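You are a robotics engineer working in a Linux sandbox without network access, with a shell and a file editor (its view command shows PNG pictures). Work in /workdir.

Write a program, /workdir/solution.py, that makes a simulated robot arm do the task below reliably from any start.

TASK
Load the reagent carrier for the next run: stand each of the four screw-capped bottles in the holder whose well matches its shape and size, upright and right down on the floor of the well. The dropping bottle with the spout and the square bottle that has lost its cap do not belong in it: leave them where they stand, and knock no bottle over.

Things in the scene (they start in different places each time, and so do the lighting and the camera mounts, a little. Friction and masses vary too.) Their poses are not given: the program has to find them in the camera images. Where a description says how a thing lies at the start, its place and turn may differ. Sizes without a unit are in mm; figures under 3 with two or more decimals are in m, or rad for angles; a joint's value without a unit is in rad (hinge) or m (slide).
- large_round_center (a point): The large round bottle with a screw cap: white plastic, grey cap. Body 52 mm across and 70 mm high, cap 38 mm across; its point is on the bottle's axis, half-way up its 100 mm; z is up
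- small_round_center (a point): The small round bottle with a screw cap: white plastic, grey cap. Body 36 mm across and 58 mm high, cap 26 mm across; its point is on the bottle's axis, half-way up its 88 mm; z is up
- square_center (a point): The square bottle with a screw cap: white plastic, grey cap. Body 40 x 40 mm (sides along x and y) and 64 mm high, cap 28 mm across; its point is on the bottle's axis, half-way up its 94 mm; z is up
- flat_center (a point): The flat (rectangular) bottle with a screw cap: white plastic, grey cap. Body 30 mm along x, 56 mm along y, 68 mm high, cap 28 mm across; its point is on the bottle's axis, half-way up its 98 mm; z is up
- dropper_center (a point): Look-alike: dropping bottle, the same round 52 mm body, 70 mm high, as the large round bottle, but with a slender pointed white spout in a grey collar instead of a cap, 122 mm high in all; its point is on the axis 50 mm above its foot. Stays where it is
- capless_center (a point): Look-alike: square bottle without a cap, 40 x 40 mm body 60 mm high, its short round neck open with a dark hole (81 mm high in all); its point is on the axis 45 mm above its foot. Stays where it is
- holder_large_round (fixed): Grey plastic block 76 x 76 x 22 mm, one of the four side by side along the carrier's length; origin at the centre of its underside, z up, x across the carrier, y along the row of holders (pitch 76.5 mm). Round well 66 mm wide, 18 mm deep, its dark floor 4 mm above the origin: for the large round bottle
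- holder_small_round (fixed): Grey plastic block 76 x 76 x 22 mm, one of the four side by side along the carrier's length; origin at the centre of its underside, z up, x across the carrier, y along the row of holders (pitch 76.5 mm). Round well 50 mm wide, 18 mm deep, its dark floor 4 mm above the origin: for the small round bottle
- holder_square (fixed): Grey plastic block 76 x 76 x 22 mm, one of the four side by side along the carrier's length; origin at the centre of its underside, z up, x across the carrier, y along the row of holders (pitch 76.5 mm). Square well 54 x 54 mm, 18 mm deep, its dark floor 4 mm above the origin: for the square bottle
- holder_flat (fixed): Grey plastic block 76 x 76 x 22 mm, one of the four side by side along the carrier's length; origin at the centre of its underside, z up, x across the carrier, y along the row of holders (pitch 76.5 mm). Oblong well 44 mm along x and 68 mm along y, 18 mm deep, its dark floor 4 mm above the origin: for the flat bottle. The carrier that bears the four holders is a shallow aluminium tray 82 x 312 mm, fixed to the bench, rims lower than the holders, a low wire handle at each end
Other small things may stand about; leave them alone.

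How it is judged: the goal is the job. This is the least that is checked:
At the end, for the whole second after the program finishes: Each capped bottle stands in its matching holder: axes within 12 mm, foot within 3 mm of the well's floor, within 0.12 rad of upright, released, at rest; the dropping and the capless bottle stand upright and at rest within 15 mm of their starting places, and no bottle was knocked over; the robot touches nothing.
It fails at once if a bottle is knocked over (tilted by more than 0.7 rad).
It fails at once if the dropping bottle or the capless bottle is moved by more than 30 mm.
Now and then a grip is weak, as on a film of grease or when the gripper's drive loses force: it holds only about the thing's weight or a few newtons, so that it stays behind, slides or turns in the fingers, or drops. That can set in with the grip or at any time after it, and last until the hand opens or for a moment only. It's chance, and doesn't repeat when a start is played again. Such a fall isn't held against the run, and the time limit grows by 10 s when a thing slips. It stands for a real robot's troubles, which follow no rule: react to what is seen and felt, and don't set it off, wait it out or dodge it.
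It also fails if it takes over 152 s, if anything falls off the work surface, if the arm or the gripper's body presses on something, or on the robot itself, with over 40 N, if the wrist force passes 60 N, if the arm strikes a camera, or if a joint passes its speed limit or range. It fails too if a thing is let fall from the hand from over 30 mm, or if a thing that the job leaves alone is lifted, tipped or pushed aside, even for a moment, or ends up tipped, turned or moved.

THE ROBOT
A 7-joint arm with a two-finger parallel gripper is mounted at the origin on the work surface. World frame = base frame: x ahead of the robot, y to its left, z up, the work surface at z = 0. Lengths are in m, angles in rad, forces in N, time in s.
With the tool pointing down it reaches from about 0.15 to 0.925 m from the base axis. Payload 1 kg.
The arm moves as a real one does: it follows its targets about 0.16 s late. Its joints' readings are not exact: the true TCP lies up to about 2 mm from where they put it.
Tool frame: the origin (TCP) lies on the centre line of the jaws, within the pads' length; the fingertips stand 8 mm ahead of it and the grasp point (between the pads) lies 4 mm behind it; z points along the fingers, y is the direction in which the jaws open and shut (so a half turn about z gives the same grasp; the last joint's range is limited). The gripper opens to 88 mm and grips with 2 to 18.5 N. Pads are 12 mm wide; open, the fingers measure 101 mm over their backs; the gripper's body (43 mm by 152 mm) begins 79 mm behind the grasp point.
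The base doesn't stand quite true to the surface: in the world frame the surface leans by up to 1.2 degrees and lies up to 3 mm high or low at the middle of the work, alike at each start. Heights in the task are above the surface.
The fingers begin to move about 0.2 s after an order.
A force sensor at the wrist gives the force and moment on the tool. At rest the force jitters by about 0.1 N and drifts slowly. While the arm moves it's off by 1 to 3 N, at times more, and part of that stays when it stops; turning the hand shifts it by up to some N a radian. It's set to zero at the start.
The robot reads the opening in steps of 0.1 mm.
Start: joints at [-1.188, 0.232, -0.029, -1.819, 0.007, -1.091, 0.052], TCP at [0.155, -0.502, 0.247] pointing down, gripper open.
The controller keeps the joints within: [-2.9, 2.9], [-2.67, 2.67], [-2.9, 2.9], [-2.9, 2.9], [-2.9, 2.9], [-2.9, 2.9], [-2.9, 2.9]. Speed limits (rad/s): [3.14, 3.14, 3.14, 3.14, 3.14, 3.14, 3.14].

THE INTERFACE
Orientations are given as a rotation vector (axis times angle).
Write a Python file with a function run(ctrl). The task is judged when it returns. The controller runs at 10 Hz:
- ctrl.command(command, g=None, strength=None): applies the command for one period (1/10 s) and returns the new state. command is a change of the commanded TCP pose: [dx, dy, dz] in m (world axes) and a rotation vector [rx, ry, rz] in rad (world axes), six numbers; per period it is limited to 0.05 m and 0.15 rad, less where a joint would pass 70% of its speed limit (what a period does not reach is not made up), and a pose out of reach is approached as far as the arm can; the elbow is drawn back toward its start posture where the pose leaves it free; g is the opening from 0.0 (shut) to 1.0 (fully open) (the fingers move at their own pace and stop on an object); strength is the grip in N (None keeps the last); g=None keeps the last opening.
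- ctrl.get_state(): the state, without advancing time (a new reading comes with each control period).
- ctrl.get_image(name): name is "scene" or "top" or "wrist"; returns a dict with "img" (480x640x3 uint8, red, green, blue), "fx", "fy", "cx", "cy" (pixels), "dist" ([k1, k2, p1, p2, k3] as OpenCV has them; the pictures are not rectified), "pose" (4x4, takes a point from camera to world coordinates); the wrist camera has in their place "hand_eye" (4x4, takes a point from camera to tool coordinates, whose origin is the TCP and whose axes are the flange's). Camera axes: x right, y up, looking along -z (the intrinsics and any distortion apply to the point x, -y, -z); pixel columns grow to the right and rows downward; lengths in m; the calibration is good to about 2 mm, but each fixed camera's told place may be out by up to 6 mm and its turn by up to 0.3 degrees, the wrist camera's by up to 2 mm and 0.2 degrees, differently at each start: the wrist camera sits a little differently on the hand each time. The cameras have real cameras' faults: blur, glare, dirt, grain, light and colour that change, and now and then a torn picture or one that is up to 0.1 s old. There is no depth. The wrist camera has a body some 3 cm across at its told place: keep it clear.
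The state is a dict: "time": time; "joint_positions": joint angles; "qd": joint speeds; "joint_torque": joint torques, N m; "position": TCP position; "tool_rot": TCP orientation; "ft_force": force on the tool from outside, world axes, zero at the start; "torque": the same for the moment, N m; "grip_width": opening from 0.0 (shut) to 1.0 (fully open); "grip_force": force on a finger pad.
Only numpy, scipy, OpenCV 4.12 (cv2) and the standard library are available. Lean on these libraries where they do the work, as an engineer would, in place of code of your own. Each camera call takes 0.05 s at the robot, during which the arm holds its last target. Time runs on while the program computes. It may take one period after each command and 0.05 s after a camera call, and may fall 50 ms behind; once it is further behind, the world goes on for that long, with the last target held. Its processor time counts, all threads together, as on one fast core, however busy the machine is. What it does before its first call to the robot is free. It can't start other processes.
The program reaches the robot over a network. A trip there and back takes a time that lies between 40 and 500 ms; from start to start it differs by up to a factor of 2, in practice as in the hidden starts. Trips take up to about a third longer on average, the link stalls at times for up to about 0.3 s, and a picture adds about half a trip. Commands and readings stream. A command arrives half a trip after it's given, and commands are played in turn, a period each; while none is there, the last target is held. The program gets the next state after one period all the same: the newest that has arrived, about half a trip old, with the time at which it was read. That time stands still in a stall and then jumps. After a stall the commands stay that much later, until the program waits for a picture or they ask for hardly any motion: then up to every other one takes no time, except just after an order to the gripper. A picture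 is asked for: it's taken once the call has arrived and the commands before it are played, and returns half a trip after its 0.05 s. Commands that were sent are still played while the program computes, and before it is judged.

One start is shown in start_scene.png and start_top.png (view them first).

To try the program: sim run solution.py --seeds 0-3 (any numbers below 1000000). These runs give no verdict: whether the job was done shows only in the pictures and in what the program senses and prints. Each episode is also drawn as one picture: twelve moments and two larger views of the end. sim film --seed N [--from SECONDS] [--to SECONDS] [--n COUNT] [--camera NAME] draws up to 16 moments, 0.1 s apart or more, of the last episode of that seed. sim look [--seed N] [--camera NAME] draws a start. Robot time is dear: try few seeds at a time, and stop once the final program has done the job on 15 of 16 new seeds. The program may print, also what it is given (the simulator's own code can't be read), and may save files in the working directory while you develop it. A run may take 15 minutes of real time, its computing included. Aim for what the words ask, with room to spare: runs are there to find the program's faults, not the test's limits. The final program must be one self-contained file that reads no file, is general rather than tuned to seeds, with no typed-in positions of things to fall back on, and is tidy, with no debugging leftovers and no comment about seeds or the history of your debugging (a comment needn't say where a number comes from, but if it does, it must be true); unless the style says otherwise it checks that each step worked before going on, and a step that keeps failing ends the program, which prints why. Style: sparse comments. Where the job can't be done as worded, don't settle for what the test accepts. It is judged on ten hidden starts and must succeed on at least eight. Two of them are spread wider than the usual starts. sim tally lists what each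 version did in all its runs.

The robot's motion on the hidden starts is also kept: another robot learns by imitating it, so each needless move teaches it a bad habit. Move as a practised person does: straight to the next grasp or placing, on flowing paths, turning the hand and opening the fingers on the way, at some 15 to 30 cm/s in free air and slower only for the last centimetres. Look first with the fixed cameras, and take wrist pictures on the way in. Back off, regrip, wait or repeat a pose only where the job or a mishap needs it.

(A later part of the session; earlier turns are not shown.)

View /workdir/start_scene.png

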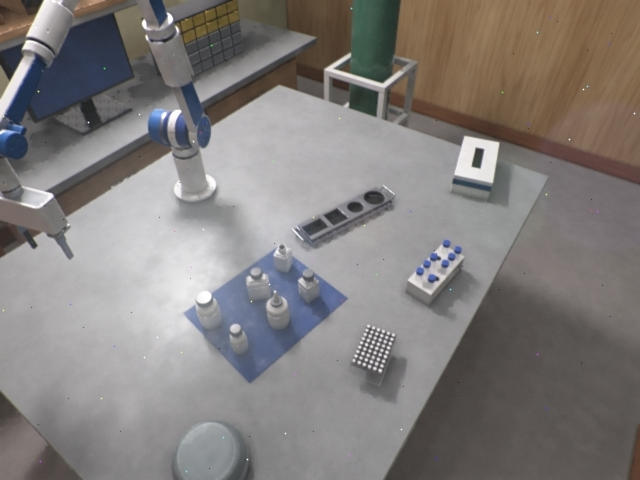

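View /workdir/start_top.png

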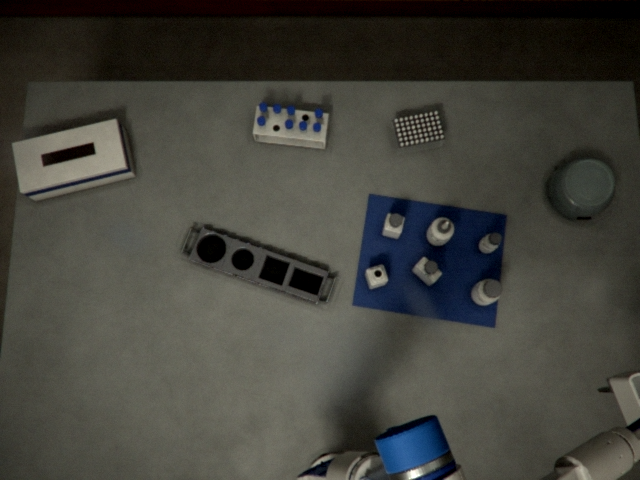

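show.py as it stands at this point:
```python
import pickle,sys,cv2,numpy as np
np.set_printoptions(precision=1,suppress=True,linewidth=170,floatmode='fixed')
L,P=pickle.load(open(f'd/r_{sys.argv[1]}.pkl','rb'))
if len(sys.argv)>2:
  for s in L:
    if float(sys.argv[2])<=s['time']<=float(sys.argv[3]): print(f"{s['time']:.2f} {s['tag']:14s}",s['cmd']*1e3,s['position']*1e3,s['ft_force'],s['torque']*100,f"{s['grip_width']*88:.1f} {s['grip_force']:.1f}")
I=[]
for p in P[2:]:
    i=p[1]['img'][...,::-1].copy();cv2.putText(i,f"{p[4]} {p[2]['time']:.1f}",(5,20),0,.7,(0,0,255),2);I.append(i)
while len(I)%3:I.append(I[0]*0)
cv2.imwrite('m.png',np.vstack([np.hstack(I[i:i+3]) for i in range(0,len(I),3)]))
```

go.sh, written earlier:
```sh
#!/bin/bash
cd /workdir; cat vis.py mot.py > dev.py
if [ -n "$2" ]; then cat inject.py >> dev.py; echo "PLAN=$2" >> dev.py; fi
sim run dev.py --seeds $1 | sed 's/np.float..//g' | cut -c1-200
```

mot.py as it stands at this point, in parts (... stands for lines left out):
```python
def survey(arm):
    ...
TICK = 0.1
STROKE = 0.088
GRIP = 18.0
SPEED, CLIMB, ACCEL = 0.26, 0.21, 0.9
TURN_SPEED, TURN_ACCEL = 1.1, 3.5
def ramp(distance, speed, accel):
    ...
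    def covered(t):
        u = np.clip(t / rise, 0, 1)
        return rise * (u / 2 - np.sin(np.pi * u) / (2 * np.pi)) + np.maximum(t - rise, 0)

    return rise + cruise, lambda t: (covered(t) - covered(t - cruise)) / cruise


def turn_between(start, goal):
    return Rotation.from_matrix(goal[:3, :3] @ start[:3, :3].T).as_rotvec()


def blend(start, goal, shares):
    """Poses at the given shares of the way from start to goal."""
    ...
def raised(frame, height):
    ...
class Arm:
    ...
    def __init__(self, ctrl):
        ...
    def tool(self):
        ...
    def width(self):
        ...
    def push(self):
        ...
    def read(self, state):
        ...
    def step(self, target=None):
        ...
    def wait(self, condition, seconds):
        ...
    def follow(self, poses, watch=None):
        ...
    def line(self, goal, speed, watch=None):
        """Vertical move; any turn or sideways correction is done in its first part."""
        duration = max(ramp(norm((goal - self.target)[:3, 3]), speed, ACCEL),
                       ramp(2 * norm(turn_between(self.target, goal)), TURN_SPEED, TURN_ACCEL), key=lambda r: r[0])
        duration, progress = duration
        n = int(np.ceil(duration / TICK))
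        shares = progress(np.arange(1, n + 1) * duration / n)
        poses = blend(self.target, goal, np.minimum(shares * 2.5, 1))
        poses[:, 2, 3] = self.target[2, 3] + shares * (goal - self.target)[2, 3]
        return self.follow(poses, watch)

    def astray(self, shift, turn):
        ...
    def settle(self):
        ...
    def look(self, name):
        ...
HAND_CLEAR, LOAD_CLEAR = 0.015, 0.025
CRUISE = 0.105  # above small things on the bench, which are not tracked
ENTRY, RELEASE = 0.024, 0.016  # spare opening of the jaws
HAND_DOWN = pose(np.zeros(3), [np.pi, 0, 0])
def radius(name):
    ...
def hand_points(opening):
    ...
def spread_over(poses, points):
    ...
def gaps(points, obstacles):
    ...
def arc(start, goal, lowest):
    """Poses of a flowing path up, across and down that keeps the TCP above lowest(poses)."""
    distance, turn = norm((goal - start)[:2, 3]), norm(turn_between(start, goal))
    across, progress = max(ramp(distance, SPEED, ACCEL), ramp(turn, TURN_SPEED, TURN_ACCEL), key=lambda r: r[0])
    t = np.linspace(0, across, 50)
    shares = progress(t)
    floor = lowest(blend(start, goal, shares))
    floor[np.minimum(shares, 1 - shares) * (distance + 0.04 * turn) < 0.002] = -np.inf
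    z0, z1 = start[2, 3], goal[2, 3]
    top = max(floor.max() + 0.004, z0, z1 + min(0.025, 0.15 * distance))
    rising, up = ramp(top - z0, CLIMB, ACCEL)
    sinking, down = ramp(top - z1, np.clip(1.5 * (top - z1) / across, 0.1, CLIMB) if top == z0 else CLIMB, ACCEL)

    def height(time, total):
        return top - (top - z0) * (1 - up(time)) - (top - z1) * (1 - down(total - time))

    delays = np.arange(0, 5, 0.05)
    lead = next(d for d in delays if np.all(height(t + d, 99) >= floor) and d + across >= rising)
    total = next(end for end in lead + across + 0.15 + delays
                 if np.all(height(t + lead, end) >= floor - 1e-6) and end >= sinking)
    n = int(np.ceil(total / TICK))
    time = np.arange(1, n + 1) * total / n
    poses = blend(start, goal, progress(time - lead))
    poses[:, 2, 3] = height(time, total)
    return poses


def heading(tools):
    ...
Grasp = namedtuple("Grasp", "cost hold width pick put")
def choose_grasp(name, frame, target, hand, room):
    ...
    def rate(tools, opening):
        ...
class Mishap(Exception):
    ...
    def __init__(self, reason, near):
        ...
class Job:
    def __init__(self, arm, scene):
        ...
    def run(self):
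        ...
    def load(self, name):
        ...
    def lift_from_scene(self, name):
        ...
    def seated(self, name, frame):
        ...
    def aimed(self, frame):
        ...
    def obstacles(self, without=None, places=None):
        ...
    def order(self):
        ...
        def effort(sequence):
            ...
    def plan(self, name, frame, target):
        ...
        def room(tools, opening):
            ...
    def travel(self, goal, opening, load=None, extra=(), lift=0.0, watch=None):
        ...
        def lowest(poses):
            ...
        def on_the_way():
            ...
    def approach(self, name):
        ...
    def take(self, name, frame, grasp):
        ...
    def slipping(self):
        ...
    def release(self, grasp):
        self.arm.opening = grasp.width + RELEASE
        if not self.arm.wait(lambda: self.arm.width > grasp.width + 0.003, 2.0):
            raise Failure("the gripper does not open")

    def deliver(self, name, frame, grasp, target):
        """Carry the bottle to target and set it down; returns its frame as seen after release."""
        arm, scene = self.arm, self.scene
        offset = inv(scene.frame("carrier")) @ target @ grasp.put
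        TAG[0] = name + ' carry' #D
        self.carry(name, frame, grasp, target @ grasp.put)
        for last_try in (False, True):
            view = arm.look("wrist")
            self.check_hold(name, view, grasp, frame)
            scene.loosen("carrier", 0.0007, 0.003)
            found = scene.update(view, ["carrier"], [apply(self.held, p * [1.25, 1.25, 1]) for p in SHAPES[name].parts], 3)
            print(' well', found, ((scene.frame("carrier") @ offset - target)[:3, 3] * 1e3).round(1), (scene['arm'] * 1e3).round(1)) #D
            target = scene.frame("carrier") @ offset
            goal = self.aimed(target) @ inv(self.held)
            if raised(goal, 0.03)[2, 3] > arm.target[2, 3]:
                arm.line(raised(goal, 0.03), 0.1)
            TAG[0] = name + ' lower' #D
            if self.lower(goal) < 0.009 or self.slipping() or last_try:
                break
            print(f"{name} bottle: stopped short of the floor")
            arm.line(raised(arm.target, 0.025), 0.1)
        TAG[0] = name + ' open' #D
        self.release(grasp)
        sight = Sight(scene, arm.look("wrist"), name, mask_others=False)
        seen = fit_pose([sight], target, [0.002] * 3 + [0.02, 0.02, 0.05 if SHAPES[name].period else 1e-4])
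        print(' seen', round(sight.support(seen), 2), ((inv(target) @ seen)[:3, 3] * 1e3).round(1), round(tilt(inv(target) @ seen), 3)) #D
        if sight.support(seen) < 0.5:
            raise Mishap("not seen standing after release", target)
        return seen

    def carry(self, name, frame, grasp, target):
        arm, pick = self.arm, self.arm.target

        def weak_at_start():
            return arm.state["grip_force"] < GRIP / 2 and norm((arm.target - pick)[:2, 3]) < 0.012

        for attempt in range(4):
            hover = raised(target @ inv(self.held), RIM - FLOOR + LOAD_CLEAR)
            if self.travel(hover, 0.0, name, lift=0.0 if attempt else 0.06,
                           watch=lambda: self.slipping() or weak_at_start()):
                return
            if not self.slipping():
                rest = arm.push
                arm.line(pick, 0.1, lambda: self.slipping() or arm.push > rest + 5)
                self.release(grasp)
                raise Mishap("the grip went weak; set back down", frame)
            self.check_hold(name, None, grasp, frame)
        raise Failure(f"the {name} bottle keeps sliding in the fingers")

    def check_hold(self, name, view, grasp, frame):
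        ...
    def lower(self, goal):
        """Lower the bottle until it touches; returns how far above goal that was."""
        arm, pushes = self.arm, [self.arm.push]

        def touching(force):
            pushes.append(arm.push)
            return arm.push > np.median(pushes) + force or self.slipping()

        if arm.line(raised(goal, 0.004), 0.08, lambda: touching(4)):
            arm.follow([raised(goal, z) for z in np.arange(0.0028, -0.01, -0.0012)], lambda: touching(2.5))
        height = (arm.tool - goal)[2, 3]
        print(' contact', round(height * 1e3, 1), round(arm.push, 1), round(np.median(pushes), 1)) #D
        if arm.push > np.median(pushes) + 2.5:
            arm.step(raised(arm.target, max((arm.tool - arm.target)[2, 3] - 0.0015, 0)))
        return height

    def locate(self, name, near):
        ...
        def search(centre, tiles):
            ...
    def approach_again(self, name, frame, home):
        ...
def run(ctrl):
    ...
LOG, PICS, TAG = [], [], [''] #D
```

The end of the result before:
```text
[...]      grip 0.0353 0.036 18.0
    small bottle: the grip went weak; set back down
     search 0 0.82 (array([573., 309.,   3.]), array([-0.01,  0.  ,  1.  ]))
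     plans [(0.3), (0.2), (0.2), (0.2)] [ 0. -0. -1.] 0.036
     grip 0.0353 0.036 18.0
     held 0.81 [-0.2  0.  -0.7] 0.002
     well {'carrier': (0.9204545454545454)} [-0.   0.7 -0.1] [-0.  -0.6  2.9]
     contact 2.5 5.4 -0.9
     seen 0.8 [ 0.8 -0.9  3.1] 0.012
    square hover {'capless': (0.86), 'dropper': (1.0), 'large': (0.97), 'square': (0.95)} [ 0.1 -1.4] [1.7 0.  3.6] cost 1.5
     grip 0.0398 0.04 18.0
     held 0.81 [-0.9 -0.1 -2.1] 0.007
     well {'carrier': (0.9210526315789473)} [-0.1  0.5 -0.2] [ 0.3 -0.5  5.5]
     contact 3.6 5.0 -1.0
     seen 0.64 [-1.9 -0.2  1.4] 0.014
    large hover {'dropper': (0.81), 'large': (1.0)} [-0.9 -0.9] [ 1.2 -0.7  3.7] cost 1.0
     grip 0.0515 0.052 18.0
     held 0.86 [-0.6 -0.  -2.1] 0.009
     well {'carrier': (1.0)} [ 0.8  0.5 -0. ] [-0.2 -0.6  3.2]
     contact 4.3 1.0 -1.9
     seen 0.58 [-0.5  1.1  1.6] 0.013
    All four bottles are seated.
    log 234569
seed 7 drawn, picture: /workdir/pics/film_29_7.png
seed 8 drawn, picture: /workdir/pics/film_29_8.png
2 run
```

```bash
cd /workdir; python3 show.py 234569 12.5 22.5
```

View /workdir/m.png

```text
12.56 small take     [571.9 309.4  99.3] [572.0 309.3 111.5] [1.2 0.4 0.1] [-1.3  0.4 -1.7] 60.0 0.0
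12.66 small take     [572.7 308.6  85.7] [572.5 309.4 107.1] [0.7 0.2 0.7] [-0.3  1.3 -1.2] 60.0 0.0
12.76 small take     [572.7 308.6  72.1] [572.8 308.8  97.1] [1.7 0.8 0.4] [-0.7  0.0 -1.7] 60.0 0.0
12.86 small take     [572.7 308.6  58.5] [572.8 308.2  83.9] [ 2.4 -0.9  0.4] [-0.4  0.2 -2.1] 60.0 0.0
12.96 small take     [572.7 308.6  48.8] [572.7 308.0  70.3] [ 2.1 -0.0 -0.2] [-1.3 -1.6 -1.7] 60.0 0.0
13.06 small take     [572.7 308.6  46.8] [572.5 308.0  58.1] [ 1.7 -0.3 -0.6] [-0.0  0.6 -0.9] 60.0 0.0
13.16 small take     [572.7 308.6  46.8] [572.2 307.9  50.4] [ 2.1  0.5 -0.1] [-0.0  1.6 -1.7] 60.0 0.0
13.26 small take     [572.7 308.6  46.8] [572.5 308.1  48.0] [ 1.6  0.4 -0.6] [-0.4 -1.1 -0.9] 60.0 0.0
13.36 small take     [572.7 308.6  46.8] [572.6 308.1  47.5] [ 1.4  0.3 -0.1] [-0.3  0.9 -1.7] 54.8 0.0
13.46 small take     [572.7 308.6  46.8] [572.5 308.0  47.4] [ 1.2  0.3 -0.1] [-1.0  0.9 -1.4] 38.3 0.0
13.56 small take     [572.7 308.6  46.8] [572.4 308.0  47.3] [1.5 0.1 0.8] [ 4.2 -1.3 -2.1] 35.5 18.0
13.66 small carry    [572.7 308.6  48.6] [572.4 308.0  47.3] [1.1 0.3 1.0] [-0.5  1.7 -0.6] 35.5 18.0
13.76 small carry    [572.7 308.6  59.1] [572.3 307.9  47.4] [ 1.5  0.5 -0.5] [-0.3 -1.4 -2.3] 35.4 8.2
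13.86 small carry    [572.7 308.6  56.7] [571.5 307.5  50.2] [ 1.2  0.0 -0.0] [ 0.3  1.6 -1.2] 35.3 18.0
13.96 small carry    [572.7 308.6  49.2] [572.6 308.1  55.1] [ 1.0  0.3 -0.3] [ 1.8  1.6 -1.5] 35.3 18.0
14.06 small carry    [572.7 308.6  46.8] [573.4 308.5  55.0] [ 1.1  0.7 -0.7] [ 0.7 -1.1 -1.1] 35.3 18.0
14.16 small carry    [572.7 308.6  46.8] [573.9 308.8  51.7] [ 0.7 -0.2 -1.0] [ 2.0 -0.2 -2.5] 35.3 18.0
14.26 small carry    [572.7 308.6  46.8] [573.7 308.6  49.3] [1.4 0.4 4.6] [ 1.1  5.4 -3.5] 35.3 18.0
14.36 small carry    [572.7 308.6  46.8] [573.4 308.5  48.6] [1.2 0.9 0.5] [-0.7  1.2 -3.2] 40.4 0.0
14.46 small locate   [572.7 308.6  46.8] [573.0 308.3  47.6] [ 1.6  0.4 -0.1] [-1.0  1.0 -1.9] 50.4 0.0
14.56 small locate   [572.7 308.6  46.8] [572.9 308.2  47.3] [1.2 0.4 0.0] [-0.4  1.4 -1.7] 51.8 0.0
14.66 small locate   [572.7 308.6  46.8] [572.7 308.1  47.1] [1.3 0.3 0.0] [-1.5  0.7 -1.4] 56.5 0.0
14.76 small locate   [572.7 308.6  46.8] [572.5 308.0  47.0] [ 1.6  0.4 -0.1] [-0.4 -1.1 -1.2] 59.6 0.0
14.86 small locate   [572.7 308.6  46.8] [572.4 307.9  46.9] [ 1.3  0.2 -0.2] [ 0.3  1.1 -2.9] 60.0 0.0
14.97 small locate   [572.7 308.6  46.8] [572.2 307.8  46.8] [ 1.2  0.3 -0.0] [-0.4  0.6 -2.5] 60.0 0.0
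15.08 small locate   [572.7 308.6  46.8] [572.1 307.8  46.8] [1.4 0.0 0.0] [-2.8 -0.5 -2.6] 60.0 0.0
15.43 small take     [572.2 308.4  48.1] [572.6 308.1  47.1] [ 1.3  0.6 -0.1] [-0.8  0.7 -1.9] 60.0 0.0
15.53 small take     [572.2 308.4  49.4] [572.6 308.1  47.1] [ 1.3  0.6 -0.1] [ 0.4  1.5 -1.4] 60.0 0.0
15.63 small take     [572.2 308.4  49.4] [572.6 308.2  47.5] [1.6 0.5 0.2] [-0.7  0.5 -1.7] 60.0 0.0
15.73 small take     [572.2 308.4  49.4] [572.5 308.2  48.6] [ 1.1  0.0 -0.3] [-0.7  0.6 -1.4] 60.0 0.0
15.83 small take     [572.2 308.4  49.4] [572.4 308.2  49.2] [ 1.4  0.1 -0.0] [-1.1  0.7 -2.3] 54.8 0.0
15.93 small take     [572.2 308.4  49.4] [572.3 308.1  49.4] [1.3 0.3 0.0] [-1.6  0.5 -2.9] 38.3 0.0
16.03 small take     [572.2 308.4  49.4] [572.2 308.1  49.5] [ 1.4  0.2 -0.6] [-0.1  1.3 -1.6] 35.3 18.0
16.13 small carry    [572.2 308.4  51.2] [572.1 308.0  49.5] [ 1.4  0.1 -0.8] [-0.8 -0.5 -0.5] 35.3 18.0
16.23 small carry    [572.2 308.4  61.7] [571.7 307.7  50.0] [ 1.5 -0.1 -0.9] [ 0.3  0.9 -1.4] 35.4 7.3
16.33 small carry    [572.2 308.4  59.3] [571.1 307.4  54.2] [ 1.8  0.3 -0.4] [-1.0  1.7 -2.2] 35.4 7.2
16.43 small carry    [572.2 308.4  51.8] [572.4 308.1  59.3] [ 1.1  0.4 -0.9] [ 0.2  0.9 -3.3] 35.4 7.2
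16.53 small carry    [572.2 308.4  49.4] [573.1 308.5  58.7] [ 1.0  0.3 -0.5] [ 0.4 -0.2 -1.9] 35.4 7.2
16.63 small carry    [572.2 308.4  49.4] [573.4 308.8  54.8] [ 1.1  0.4 -0.8] [-0.8  0.3 -2.6] 35.4 7.2
16.73 small carry    [572.2 308.4  49.4] [572.7 308.4  51.6] [ 1.5  0.5 -0.4] [-1.2  0.9 -1.9] 35.4 7.2
16.83 small carry    [572.2 308.4  49.4] [572.6 308.3  50.7] [ 1.2  0.1 -0.1] [-0.7  0.5 -1.5] 40.5 0.0
16.93 small locate   [572.2 308.4  49.4] [572.6 308.2  50.4] [1.1 0.6 0.3] [ 0.9  1.2 -1.4] 50.4 0.0
17.03 small locate   [572.2 308.4  49.4] [572.6 308.2  50.3] [1.0 0.4 0.1] [-0.9  1.2 -1.5] 51.8 0.0
17.13 small locate   [572.2 308.4  49.4] [572.4 308.1  50.0] [1.4 0.6 0.4] [-0.1  0.9 -2.6] 56.5 0.0
17.23 small locate   [572.2 308.4  49.4] [572.2 308.0  49.8] [1.0 0.4 0.4] [-0.3  0.7 -1.8] 59.6 0.0
17.33 small locate   [572.2 308.4  49.4] [572.1 308.0  49.8] [1.1 0.4 0.3] [ 0.0  1.5 -1.9] 60.0 0.0
17.45 small locate   [572.2 308.4  49.4] [572.1 307.9  49.7] [1.2 0.3 0.2] [ 0.2  0.7 -2.9] 60.0 0.0
17.56 small locate   [572.2 308.4  49.4] [572.0 307.9  49.6] [1.1 0.3 0.1] [-1.3  2.1 -1.2] 60.0 0.0
17.82 small take     [572.0 308.4  48.9] [572.0 307.9  49.6] [1.0 0.4 0.0] [-0.9  1.3 -1.4] 60.0 0.0
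17.93 small take     [572.0 308.4  48.9] [572.3 308.0  49.6] [ 1.2 -0.1  0.1] [-1.1  0.3 -1.4] 60.0 0.0
18.02 small take     [572.0 308.4  48.9] [572.4 308.2  49.6] [1.3 0.3 0.0] [-1.8  0.6 -3.2] 60.0 0.0
18.12 small take     [572.0 308.4  48.9] [572.4 308.2  49.5] [ 1.2  0.1 -0.1] [-0.4  1.6 -1.8] 54.8 0.0
18.23 small take     [572.0 308.4  48.9] [572.2 308.1  49.4] [ 1.2  0.1 -0.1] [-1.3 -0.5 -2.2] 38.3 0.0
18.32 small take     [572.0 308.4  48.9] [572.2 308.1  49.4] [ 1.6  0.4 -0.0] [ 1.1  0.0 -1.5] 35.3 18.0
18.43 small carry    [572.0 308.4  50.7] [572.2 308.1  49.4] [1.4 0.3 0.2] [ 1.9 -1.9 -1.9] 35.3 18.0
18.52 small carry    [572.0 308.4  61.2] [571.9 307.9  49.4] [1.0 0.3 0.0] [ 1.3 -3.2 -1.7] 35.3 18.0
18.62 small carry    [572.0 308.4  80.2] [570.1 306.9  52.0] [ 2.0  0.1 -1.4] [-1.0  1.6 -2.1] 35.3 18.0
18.73 small carry    [572.0 308.4 100.8] [570.1 306.8  64.0] [ 1.3 -0.8 -1.1] [-0.0  1.5 -2.1] 35.3 18.0
18.82 small carry    [572.0 308.3 121.5] [571.4 307.6  83.1] [ 2.5  0.3 -0.1] [ 0.2  0.2 -2.5] 35.3 18.0
18.93 small carry    [571.9 304.3 142.1] [571.9 307.8 103.5] [ 0.9  1.3 -1.0] [ 0.6  1.1 -1.5] 35.3 18.0
19.02 small carry    [571.5 290.6 162.7] [571.5 307.3 124.0] [ 0.3 -0.7  0.3] [ 3.0  0.3 -0.2] 35.3 18.0
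19.12 small carry    [570.8 268.0 182.9] [570.9 301.6 144.5] [0.8 0.7 0.6] [ 3.8  0.4 -0.8] 35.3 18.0
19.23 small carry    [570.0 242.4 196.8] [571.0 287.4 165.4] [ 1.6  1.3 -0.5] [ 3.0  1.2 -2.2] 35.3 18.0
19.32 small carry    [569.2 216.9 200.8] [571.7 266.3 184.4] [ 3.0 -0.0 -1.0] [-0.2  1.4 -2.4] 35.3 18.0
19.43 small carry    [568.5 191.4 200.9] [571.4 241.5 196.3] [0.4 1.2 1.1] [-0.5  0.3 -0.9] 35.3 18.0
19.52 small carry    [567.7 165.8 200.9] [570.5 215.9 201.1] [ 2.8  1.1 -0.2] [-0.0  0.5 -1.2] 35.3 18.0
19.62 small carry    [566.9 140.3 200.9] [569.2 190.1 202.3] [-0.5  2.0  0.5] [-0.7  0.1 -1.4] 35.3 18.0
19.73 small carry    [566.1 114.8 200.9] [568.4 164.5 202.5] [0.8 1.9 0.5] [ 0.8  0.5 -1.3] 35.3 18.0
19.82 small carry    [565.4  89.2 200.9] [567.7 139.0 202.6] [-0.0  0.3  0.3] [ 0.2  0.2 -1.6] 35.3 18.0
19.93 small carry    [564.6  63.7 200.9] [567.0 113.4 202.6] [1.9 0.6 0.0] [ 0.7  1.9 -2.0] 35.3 18.0
20.02 small carry    [563.8  38.2 200.9] [566.3  87.9 202.6] [2.3 0.8 0.6] [-0.5  1.5 -2.5] 35.3 18.0
20.12 small carry    [563.0  12.6 200.9] [565.6  62.3 202.6] [1.2 0.8 0.2] [-0.0  0.6 -2.8] 35.3 18.0
20.23 small carry    [562.3 -12.9 200.9] [564.9  36.8 202.6] [ 1.8  1.1 -1.4] [-1.6  0.8 -1.6] 35.3 18.0
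20.32 small carry    [561.5 -38.5 200.9] [564.2  11.2 202.6] [ 1.6 -1.8  1.0] [-1.3  1.5 -2.5] 35.3 18.0
20.43 small carry    [560.7 -64.0 200.9] [563.4 -14.3 202.8] [ 0.3  1.0 -0.5] [-0.5 -1.5 -1.4] 35.3 18.0
20.52 small carry    [559.9 -89.5 200.9] [561.9 -39.8 202.9] [-0.2  0.8 -1.9] [-0.2  0.9 -0.7] 35.3 18.0
20.62 small carry    [ 559.1 -115.1  200.9] [561.0 -65.4 203.1] [ 1.9 -0.1 -0.3] [-1.8  1.0 -1.9] 35.3 18.0
20.73 small carry    [ 558.4 -140.6  200.9] [560.3 -90.8 203.1] [ 1.5 -0.1 -0.2] [-0.4  1.2 -0.3] 35.3 18.0
20.82 small carry    [ 557.6 -166.1  198.3] [ 559.7 -116.3  203.1] [ 2.3 -0.5 -1.1] [-0.0  1.0 -1.9] 35.3 18.0
20.93 small carry    [ 556.8 -191.7  186.5] [ 559.2 -141.9  202.3] [ 1.4  0.6 -0.8] [-0.2 -0.5 -1.3] 35.3 18.0
21.02 small carry    [ 556.0 -217.2  167.0] [ 558.7 -167.4  197.2] [0.3 1.1 0.8] [-0.7  0.8 -2.9] 35.3 18.0
21.12 small carry    [ 555.3 -240.2  146.4] [ 558.2 -193.0  184.8] [-0.1  0.5 -1.0] [ 0.2 -0.6 -2.0] 35.3 18.0
21.23 small carry    [ 554.9 -254.4  125.7] [ 556.9 -218.5  166.8] [ 2.3 -0.8 -0.0] [-2.5  1.5 -1.1] 35.3 18.0
21.32 small carry    [ 554.8 -258.8  106.7] [ 555.5 -240.1  146.9] [0.6 0.7 0.9] [-2.5  3.2 -1.1] 35.3 18.0
21.43 small carry    [ 554.8 -259.0   96.3] [ 555.9 -253.4  127.7] [ 0.5  0.1 -1.3] [-3.7 -0.7 -0.5] 35.3 18.0
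21.52 small carry    [ 554.8 -259.0   94.4] [ 555.4 -258.4  111.1] [ 0.7 -0.8 -0.6] [-2.3  0.4 -1.4] 35.3 18.0
21.64 small carry    [ 554.8 -259.0   94.4] [ 555.1 -258.7  100.0] [ 0.7  0.5 -1.4] [ 0.4  2.2 -1.3] 35.3 18.0
21.74 small lower    [ 554.8 -258.8   91.9] [ 555.4 -258.8   97.1] [ 1.0  0.2 -0.6] [ 0.2  1.2 -1.3] 35.3 18.0
21.84 small lower    [ 554.8 -258.2   85.2] [ 555.7 -259.1   95.4] [ 1.0  0.4 -0.2] [-0.3  1.3  0.2] 35.3 18.0
21.94 small lower    [ 554.8 -257.7   78.3] [ 555.6 -259.0   91.4] [ 0.8 -0.3  0.2] [ 0.9  1.3 -0.3] 35.3 18.0
22.04 small lower    [ 554.8 -257.7   71.4] [ 555.2 -258.4   84.9] [ 1.5 -0.1 -1.0] [-0.3  1.3 -1.5] 35.3 18.0
22.14 small lower    [ 554.8 -257.7   64.6] [ 555.0 -258.1   77.8] [ 1.3 -0.0 -1.1] [-1.0  0.7 -2.5] 35.3 18.0
22.24 small lower    [ 554.8 -257.7   57.8] [ 554.9 -258.1   70.9] [ 0.5 -0.2 -0.0] [-0.3 -0.5  0.5] 35.3 18.0
22.34 small lower    [ 554.8 -257.7   55.3] [ 554.8 -258.1   64.0] [ 1.4 -0.1 -1.2] [-1.2 -1.5 -1.1] 35.3 18.0
22.44 small lower    [ 554.8 -257.7   54.1] [ 554.6 -258.0   58.7] [ 1.9  0.5 -0.9] [-0.7  0.9 -0.2] 35.3 18.0
```

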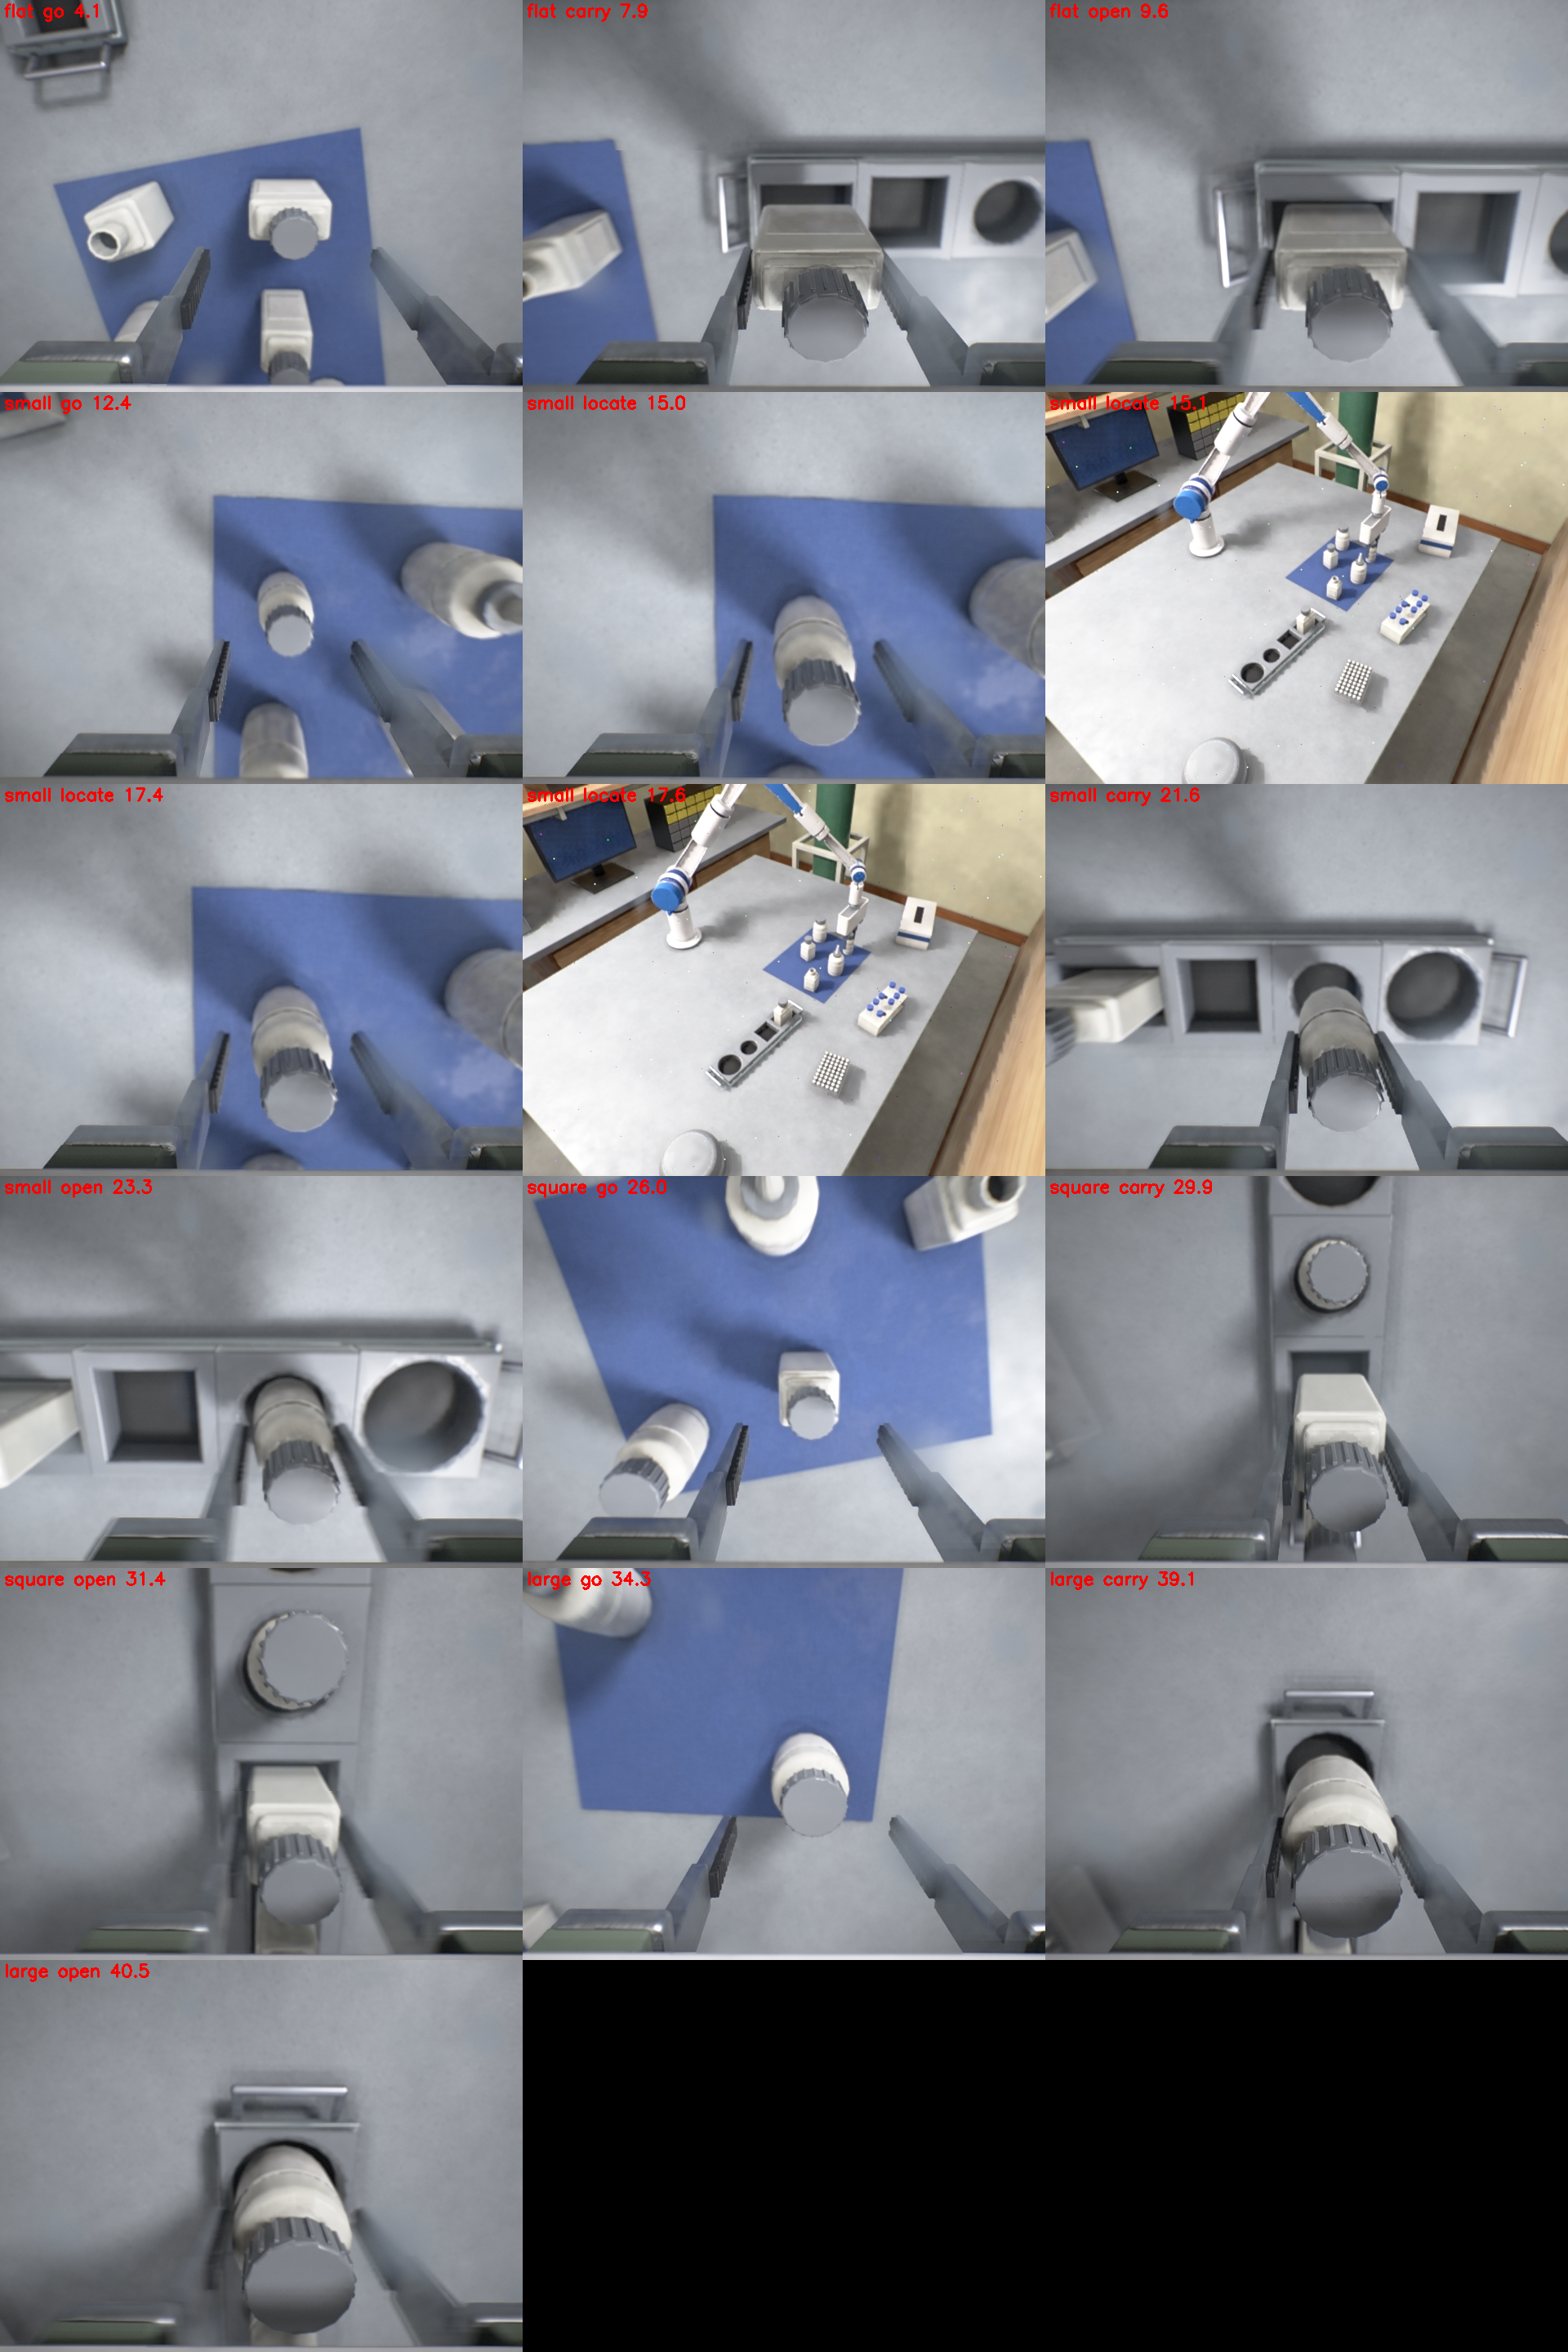

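```bash
cd /workdir; python3 - <<'E'
s=open('mot.py').read()
def rep(a,b):
    global s
    assert a in s,a
    s=s.replace(a,b)
rep("self.arm.width > grasp.width + 0.003, 2.0","self.arm.width > grasp.width + 0.008, 2.0")
rep('''        arm, pick = self.arm, self.arm.target

        def weak_at_start():
            return arm.state["grip_force"] < GRIP / 2 and norm((arm.target - pick)[:2, 3]) < 0.012
''','''        arm, pick, grips = self.arm, self.arm.target, [GRIP]

        def weak_at_start():
            grips.append(arm.state["grip_force"])
            return max(grips[-2:]) < GRIP / 2 and norm((arm.target - pick)[:2, 3]) < 0.012
''')
rep("sight.support(seen) < 0.5","sight.support(seen) < 0.45")
rep("arm.line(raised(goal, 0.004), 0.08","arm.line(raised(goal, 0.005), 0.08")
rep("np.arange(0.0028, -0.01","np.arange(0.0038, -0.01")
rep('''        duration = max(ramp(norm((goal - self.target)[:3, 3]), speed, ACCEL),
                       ramp(2 * norm(turn_between(self.target, goal)), TURN_SPEED, TURN_ACCEL), key=lambda r: r[0])
        duration, progress = duration
''','''        duration, progress = pace(norm((goal - self.target)[:3, 3]), speed, 2.5 * norm(turn_between(self.target, goal)))
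''')
rep("max(ramp(distance, SPEED, ACCEL), ramp(turn, TURN_SPEED, TURN_ACCEL), key=lambda r: r[0])","pace(distance, SPEED, turn)")
rep('''def turn_between(''','''def pace(distance, speed, turn):
    """The slower of the ramps for a shift and a turn."""
    return max(ramp(distance, speed, ACCEL), ramp(turn, TURN_SPEED, TURN_ACCEL), key=lambda r: r[0])


def turn_between(''')
open('mot.py','w').write(s)
E
./go.sh 10,12 "[('drop',15,5),('slide',10,2),('weak',9,99),('drop',10,5)]" | grep -v hover
```

```text
seed 10: ran (82.81 s, 8.09 s of it while the program computed)
  peaks (forces smoothed over 0.04 s; joint_speed as a share of its limit): {'wrist_N': 29.91, 'joint_speed': 0.7}
  printed:
    survey [1.   1.   0.97 0.96] {'large': (0.3670103), 'square': (0.93977946)}
     grip 0.0398 0.04 18.0
    INJECT square ('drop', 15, 5)
     held 0.72 [ -2.8  -0.2 -39.2] 0.002
    square bottle: moved in the fingers
     held 0.65 [-0.9  0.3 -1. ] 0.005
     well {'carrier': (0.9508196721311475)} [ 0.2 -0.2  1.6] [-0.2  0.1 -0.6]
     contact 2.5 5.2 -1.2
     seen 0.85 [ 1.3 -0.8 -1.2] 0.027
     grip 0.0355 0.036 18.0
    INJECT small ('slide', 10, 2)
    small bottle: slipped out of the hand
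     search 2 0.7 (array([489., 187.,   1.]), array([-0.02,  0.01,  1.  ]))
     search 1 0.71 (array([489., 187.,  -2.]), array([-0.03, -0.  ,  1.  ]))
     plans [(1.2), (1.3), (1.3), (1.3)] [ 0. -0. -1.] 0.036
     grip 0.0354 0.036 18.0
     held 0.76 [ 0.   0.2 -1.1] 0.012
     well {'carrier': (0.8305084745762712)} [ 1.6 -0.5  0.2] [-0.9 -0.1  2.8]
     contact 0.2 6.3 -0.8
     seen 0.8 [3.3 0.6 1.5] 0.034
     grip 0.0512 0.052 18.0
    INJECT large ('weak', 9, 99)
     held 0.82 [ 0.4  0.1 -2.4] 0.019
     well {'carrier': (0.8395061728395061)} [ 0.5  0.3 -0. ] [-0.2 -0.3  3.8]
     contact 3.2 2.0 -1.6
     seen 0.83 [1.6 1.3 3.7] 0.016
     grip 0.0298 0.03 18.0
    INJECT flat ('drop', 10, 5)
     held 0.5 [0.2 2.  1.8] 0.036
    flat bottle: slipped out of the hand
     search 2 0.84 (array([450.,  77.,  12.]), array([ 0.2 , -0.98, -0.04]))
     search 1 0.86 (array([451.,  77.,  11.]), array([ 0.19, -0.98, -0.04]))
     plans [(7.9), (6.9), (7.0), (7.2)] [ 0.87 -0.   -0.5 ] 0.056
     grip 0.0559 0.056 18.2
     held 0.51 [31.3 -0.  -6.8] 0.503
     held 0.5 [ 35.5   0.  -15. ] 0.504
     well {'carrier': (0.7368421052631579)} [1.3 0.6 0.2] [-1.2 -0.7  0.8]
     contact 4.2 1.3 -1.2
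     seen 0.21 [-0.9  0.1  1.2] 0.015
    flat bottle: not seen standing after release
     search 0 0.72 (array([ 588., -302.,   14.]), array([-0.23,  0.97,  0.09]))
     search 2 0.87 (array([ 548., -275.,   39.]), array([-0.92, -0.18, -0.34]))
     search 1 0.82 (array([ 549., -274.,   38.]), array([-0.94, -0.19, -0.29]))
     plans [(4.2), (5.0), (5.5), (5.8)] [-0.87 -0.   -0.5 ] 0.056
     grip 0.0557 0.056 18.0
     held 0.78 [ 2.5  0.  -6.2] 0.042
    flat bottle: moved in the fingers
     well {'carrier': (0.5882352941176471)} [ 0.8  0.  -0.4] [-0.6  0.1 -0.5]
     contact -0.3 2.5 -1.0
     seen 0.63 [1.7 0.  0.7] 0.02
    All four bottles are seated.
    log 239143
seed 12: ran (71.07 s, 10.63 s of it while the program computed)
  peaks (forces smoothed over 0.04 s; joint_speed as a share of its limit): {'wrist_N': 16.1, 'joint_speed': 0.64}
  printed:
    survey [1.   0.97 0.96 0.97] {'large': (0.36822176), 'square': (1.1949549)}
     grip 0.0398 0.04 18.0
    INJECT square ('drop', 15, 5)
     held 0.44 [-33.4   0.1   1.8] 0.594
    square bottle: slipped out of the hand
     search 2 0.82 (array([562.,  67.,  17.]), array([0.63, 0.77, 0.09]))
     search 1 0.85 (array([563.,  67.,  23.]), array([ 0.61,  0.79, -0.04]))
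     plans [(4.7), (6.5), (4.9), (6.6)] [ 0.71 -0.   -0.71] 0.04
     grip 0.0402 0.04 17.7
     held 0.78 [ 2.3 -0.  -2.9] 0.04
     well {'carrier': (0.975)} [ 0.  -0.6 -0.3] [0.1 0.2 0.4]
     contact 2.4 5.1 -0.7
     seen 0.8 [ 2.4 -0.  -0.1] 0.017
     grip 0.0355 0.036 18.0
    INJECT small ('slide', 10, 2)
    small bottle: slipped out of the hand
     search 2 0.86 (array([571.,  65.,  20.]), array([ 1.  , -0.01, -0.02]))
     search 1 0.79 (array([571.,  63.,  15.]), array([0.99, 0.07, 0.12]))
     search 1 0.81 (array([572.,  63.,  15.]), array([0.99, 0.07, 0.12]))
     plans [(3.1), (3.0), (3.0), (3.0)] [ 0.5  -0.   -0.87] 0.036
     grip 0.0356 0.036 17.8
    small bottle: the grip went weak; set back down
     search 0 0.64 (array([573.,  63.,  20.]), array([1.  , 0.08, 0.03]))
     search 2 0.78 (array([573.,  62.,  15.]), array([0.99, 0.09, 0.13]))
     search 1 0.8 (array([573.,  63.,  16.]), array([0.99, 0.07, 0.1 ]))
     plans [(2.9), (2.7), (2.7), (2.7)] [ 0.5  -0.   -0.87] 0.036
     grip 0.0353 0.036 18.0
     held 0.67 [ 1.4 -0.1  2.9] 0.019
     well {'carrier': (0.9090909090909091)} [ 0.4 -0.3  0.1] [-0.4 -0.4  8.3]
     contact 2.8 7.6 -0.4
     seen 0.46 [-1.  -0.4  0.8] 0.003
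     grip 0.0515 0.052 18.0
    INJECT large ('weak', 9, 99)
     held 0.87 [ 0.2 -0.4 -0.6] 0.009
     well {'carrier': (0.921875)} [-0.5 -0.1 -0. ] [ 0.9 -0.6  5.6]
     contact 0.4 9.6 -1.3
     seen 0.78 [ 0.8 -1.1  5. ] 0.009
     grip 0.0298 0.03 18.0
    INJECT flat ('drop', 10, 5)
     held 0.22 [ -0.1 -33.4 -11.5] 0.461
    flat bottle: slipped out of the hand
     search 2 0.85 (array([575.,  -0.,   5.]), array([-0.01,  0.99,  0.14]))
     search 1 0.84 (array([577.,  -2.,  14.]), array([-0.03,  1.  , -0.  ]))
     search 1 0.87 (array([577.,  -2.,  14.]), array([-0.03,  1.  ,  0.01]))
     plans [(inf), (inf), (inf), (inf)] [ 0.87 -0.   -0.5 ] 0.056
    Stopped: the flat bottle lies where the hand cannot take it
    log 222258
seed 10 drawn, picture: /workdir/pics/film_31_10.png
seed 12 drawn, picture: /workdir/pics/film_31_12.png
2 run
```

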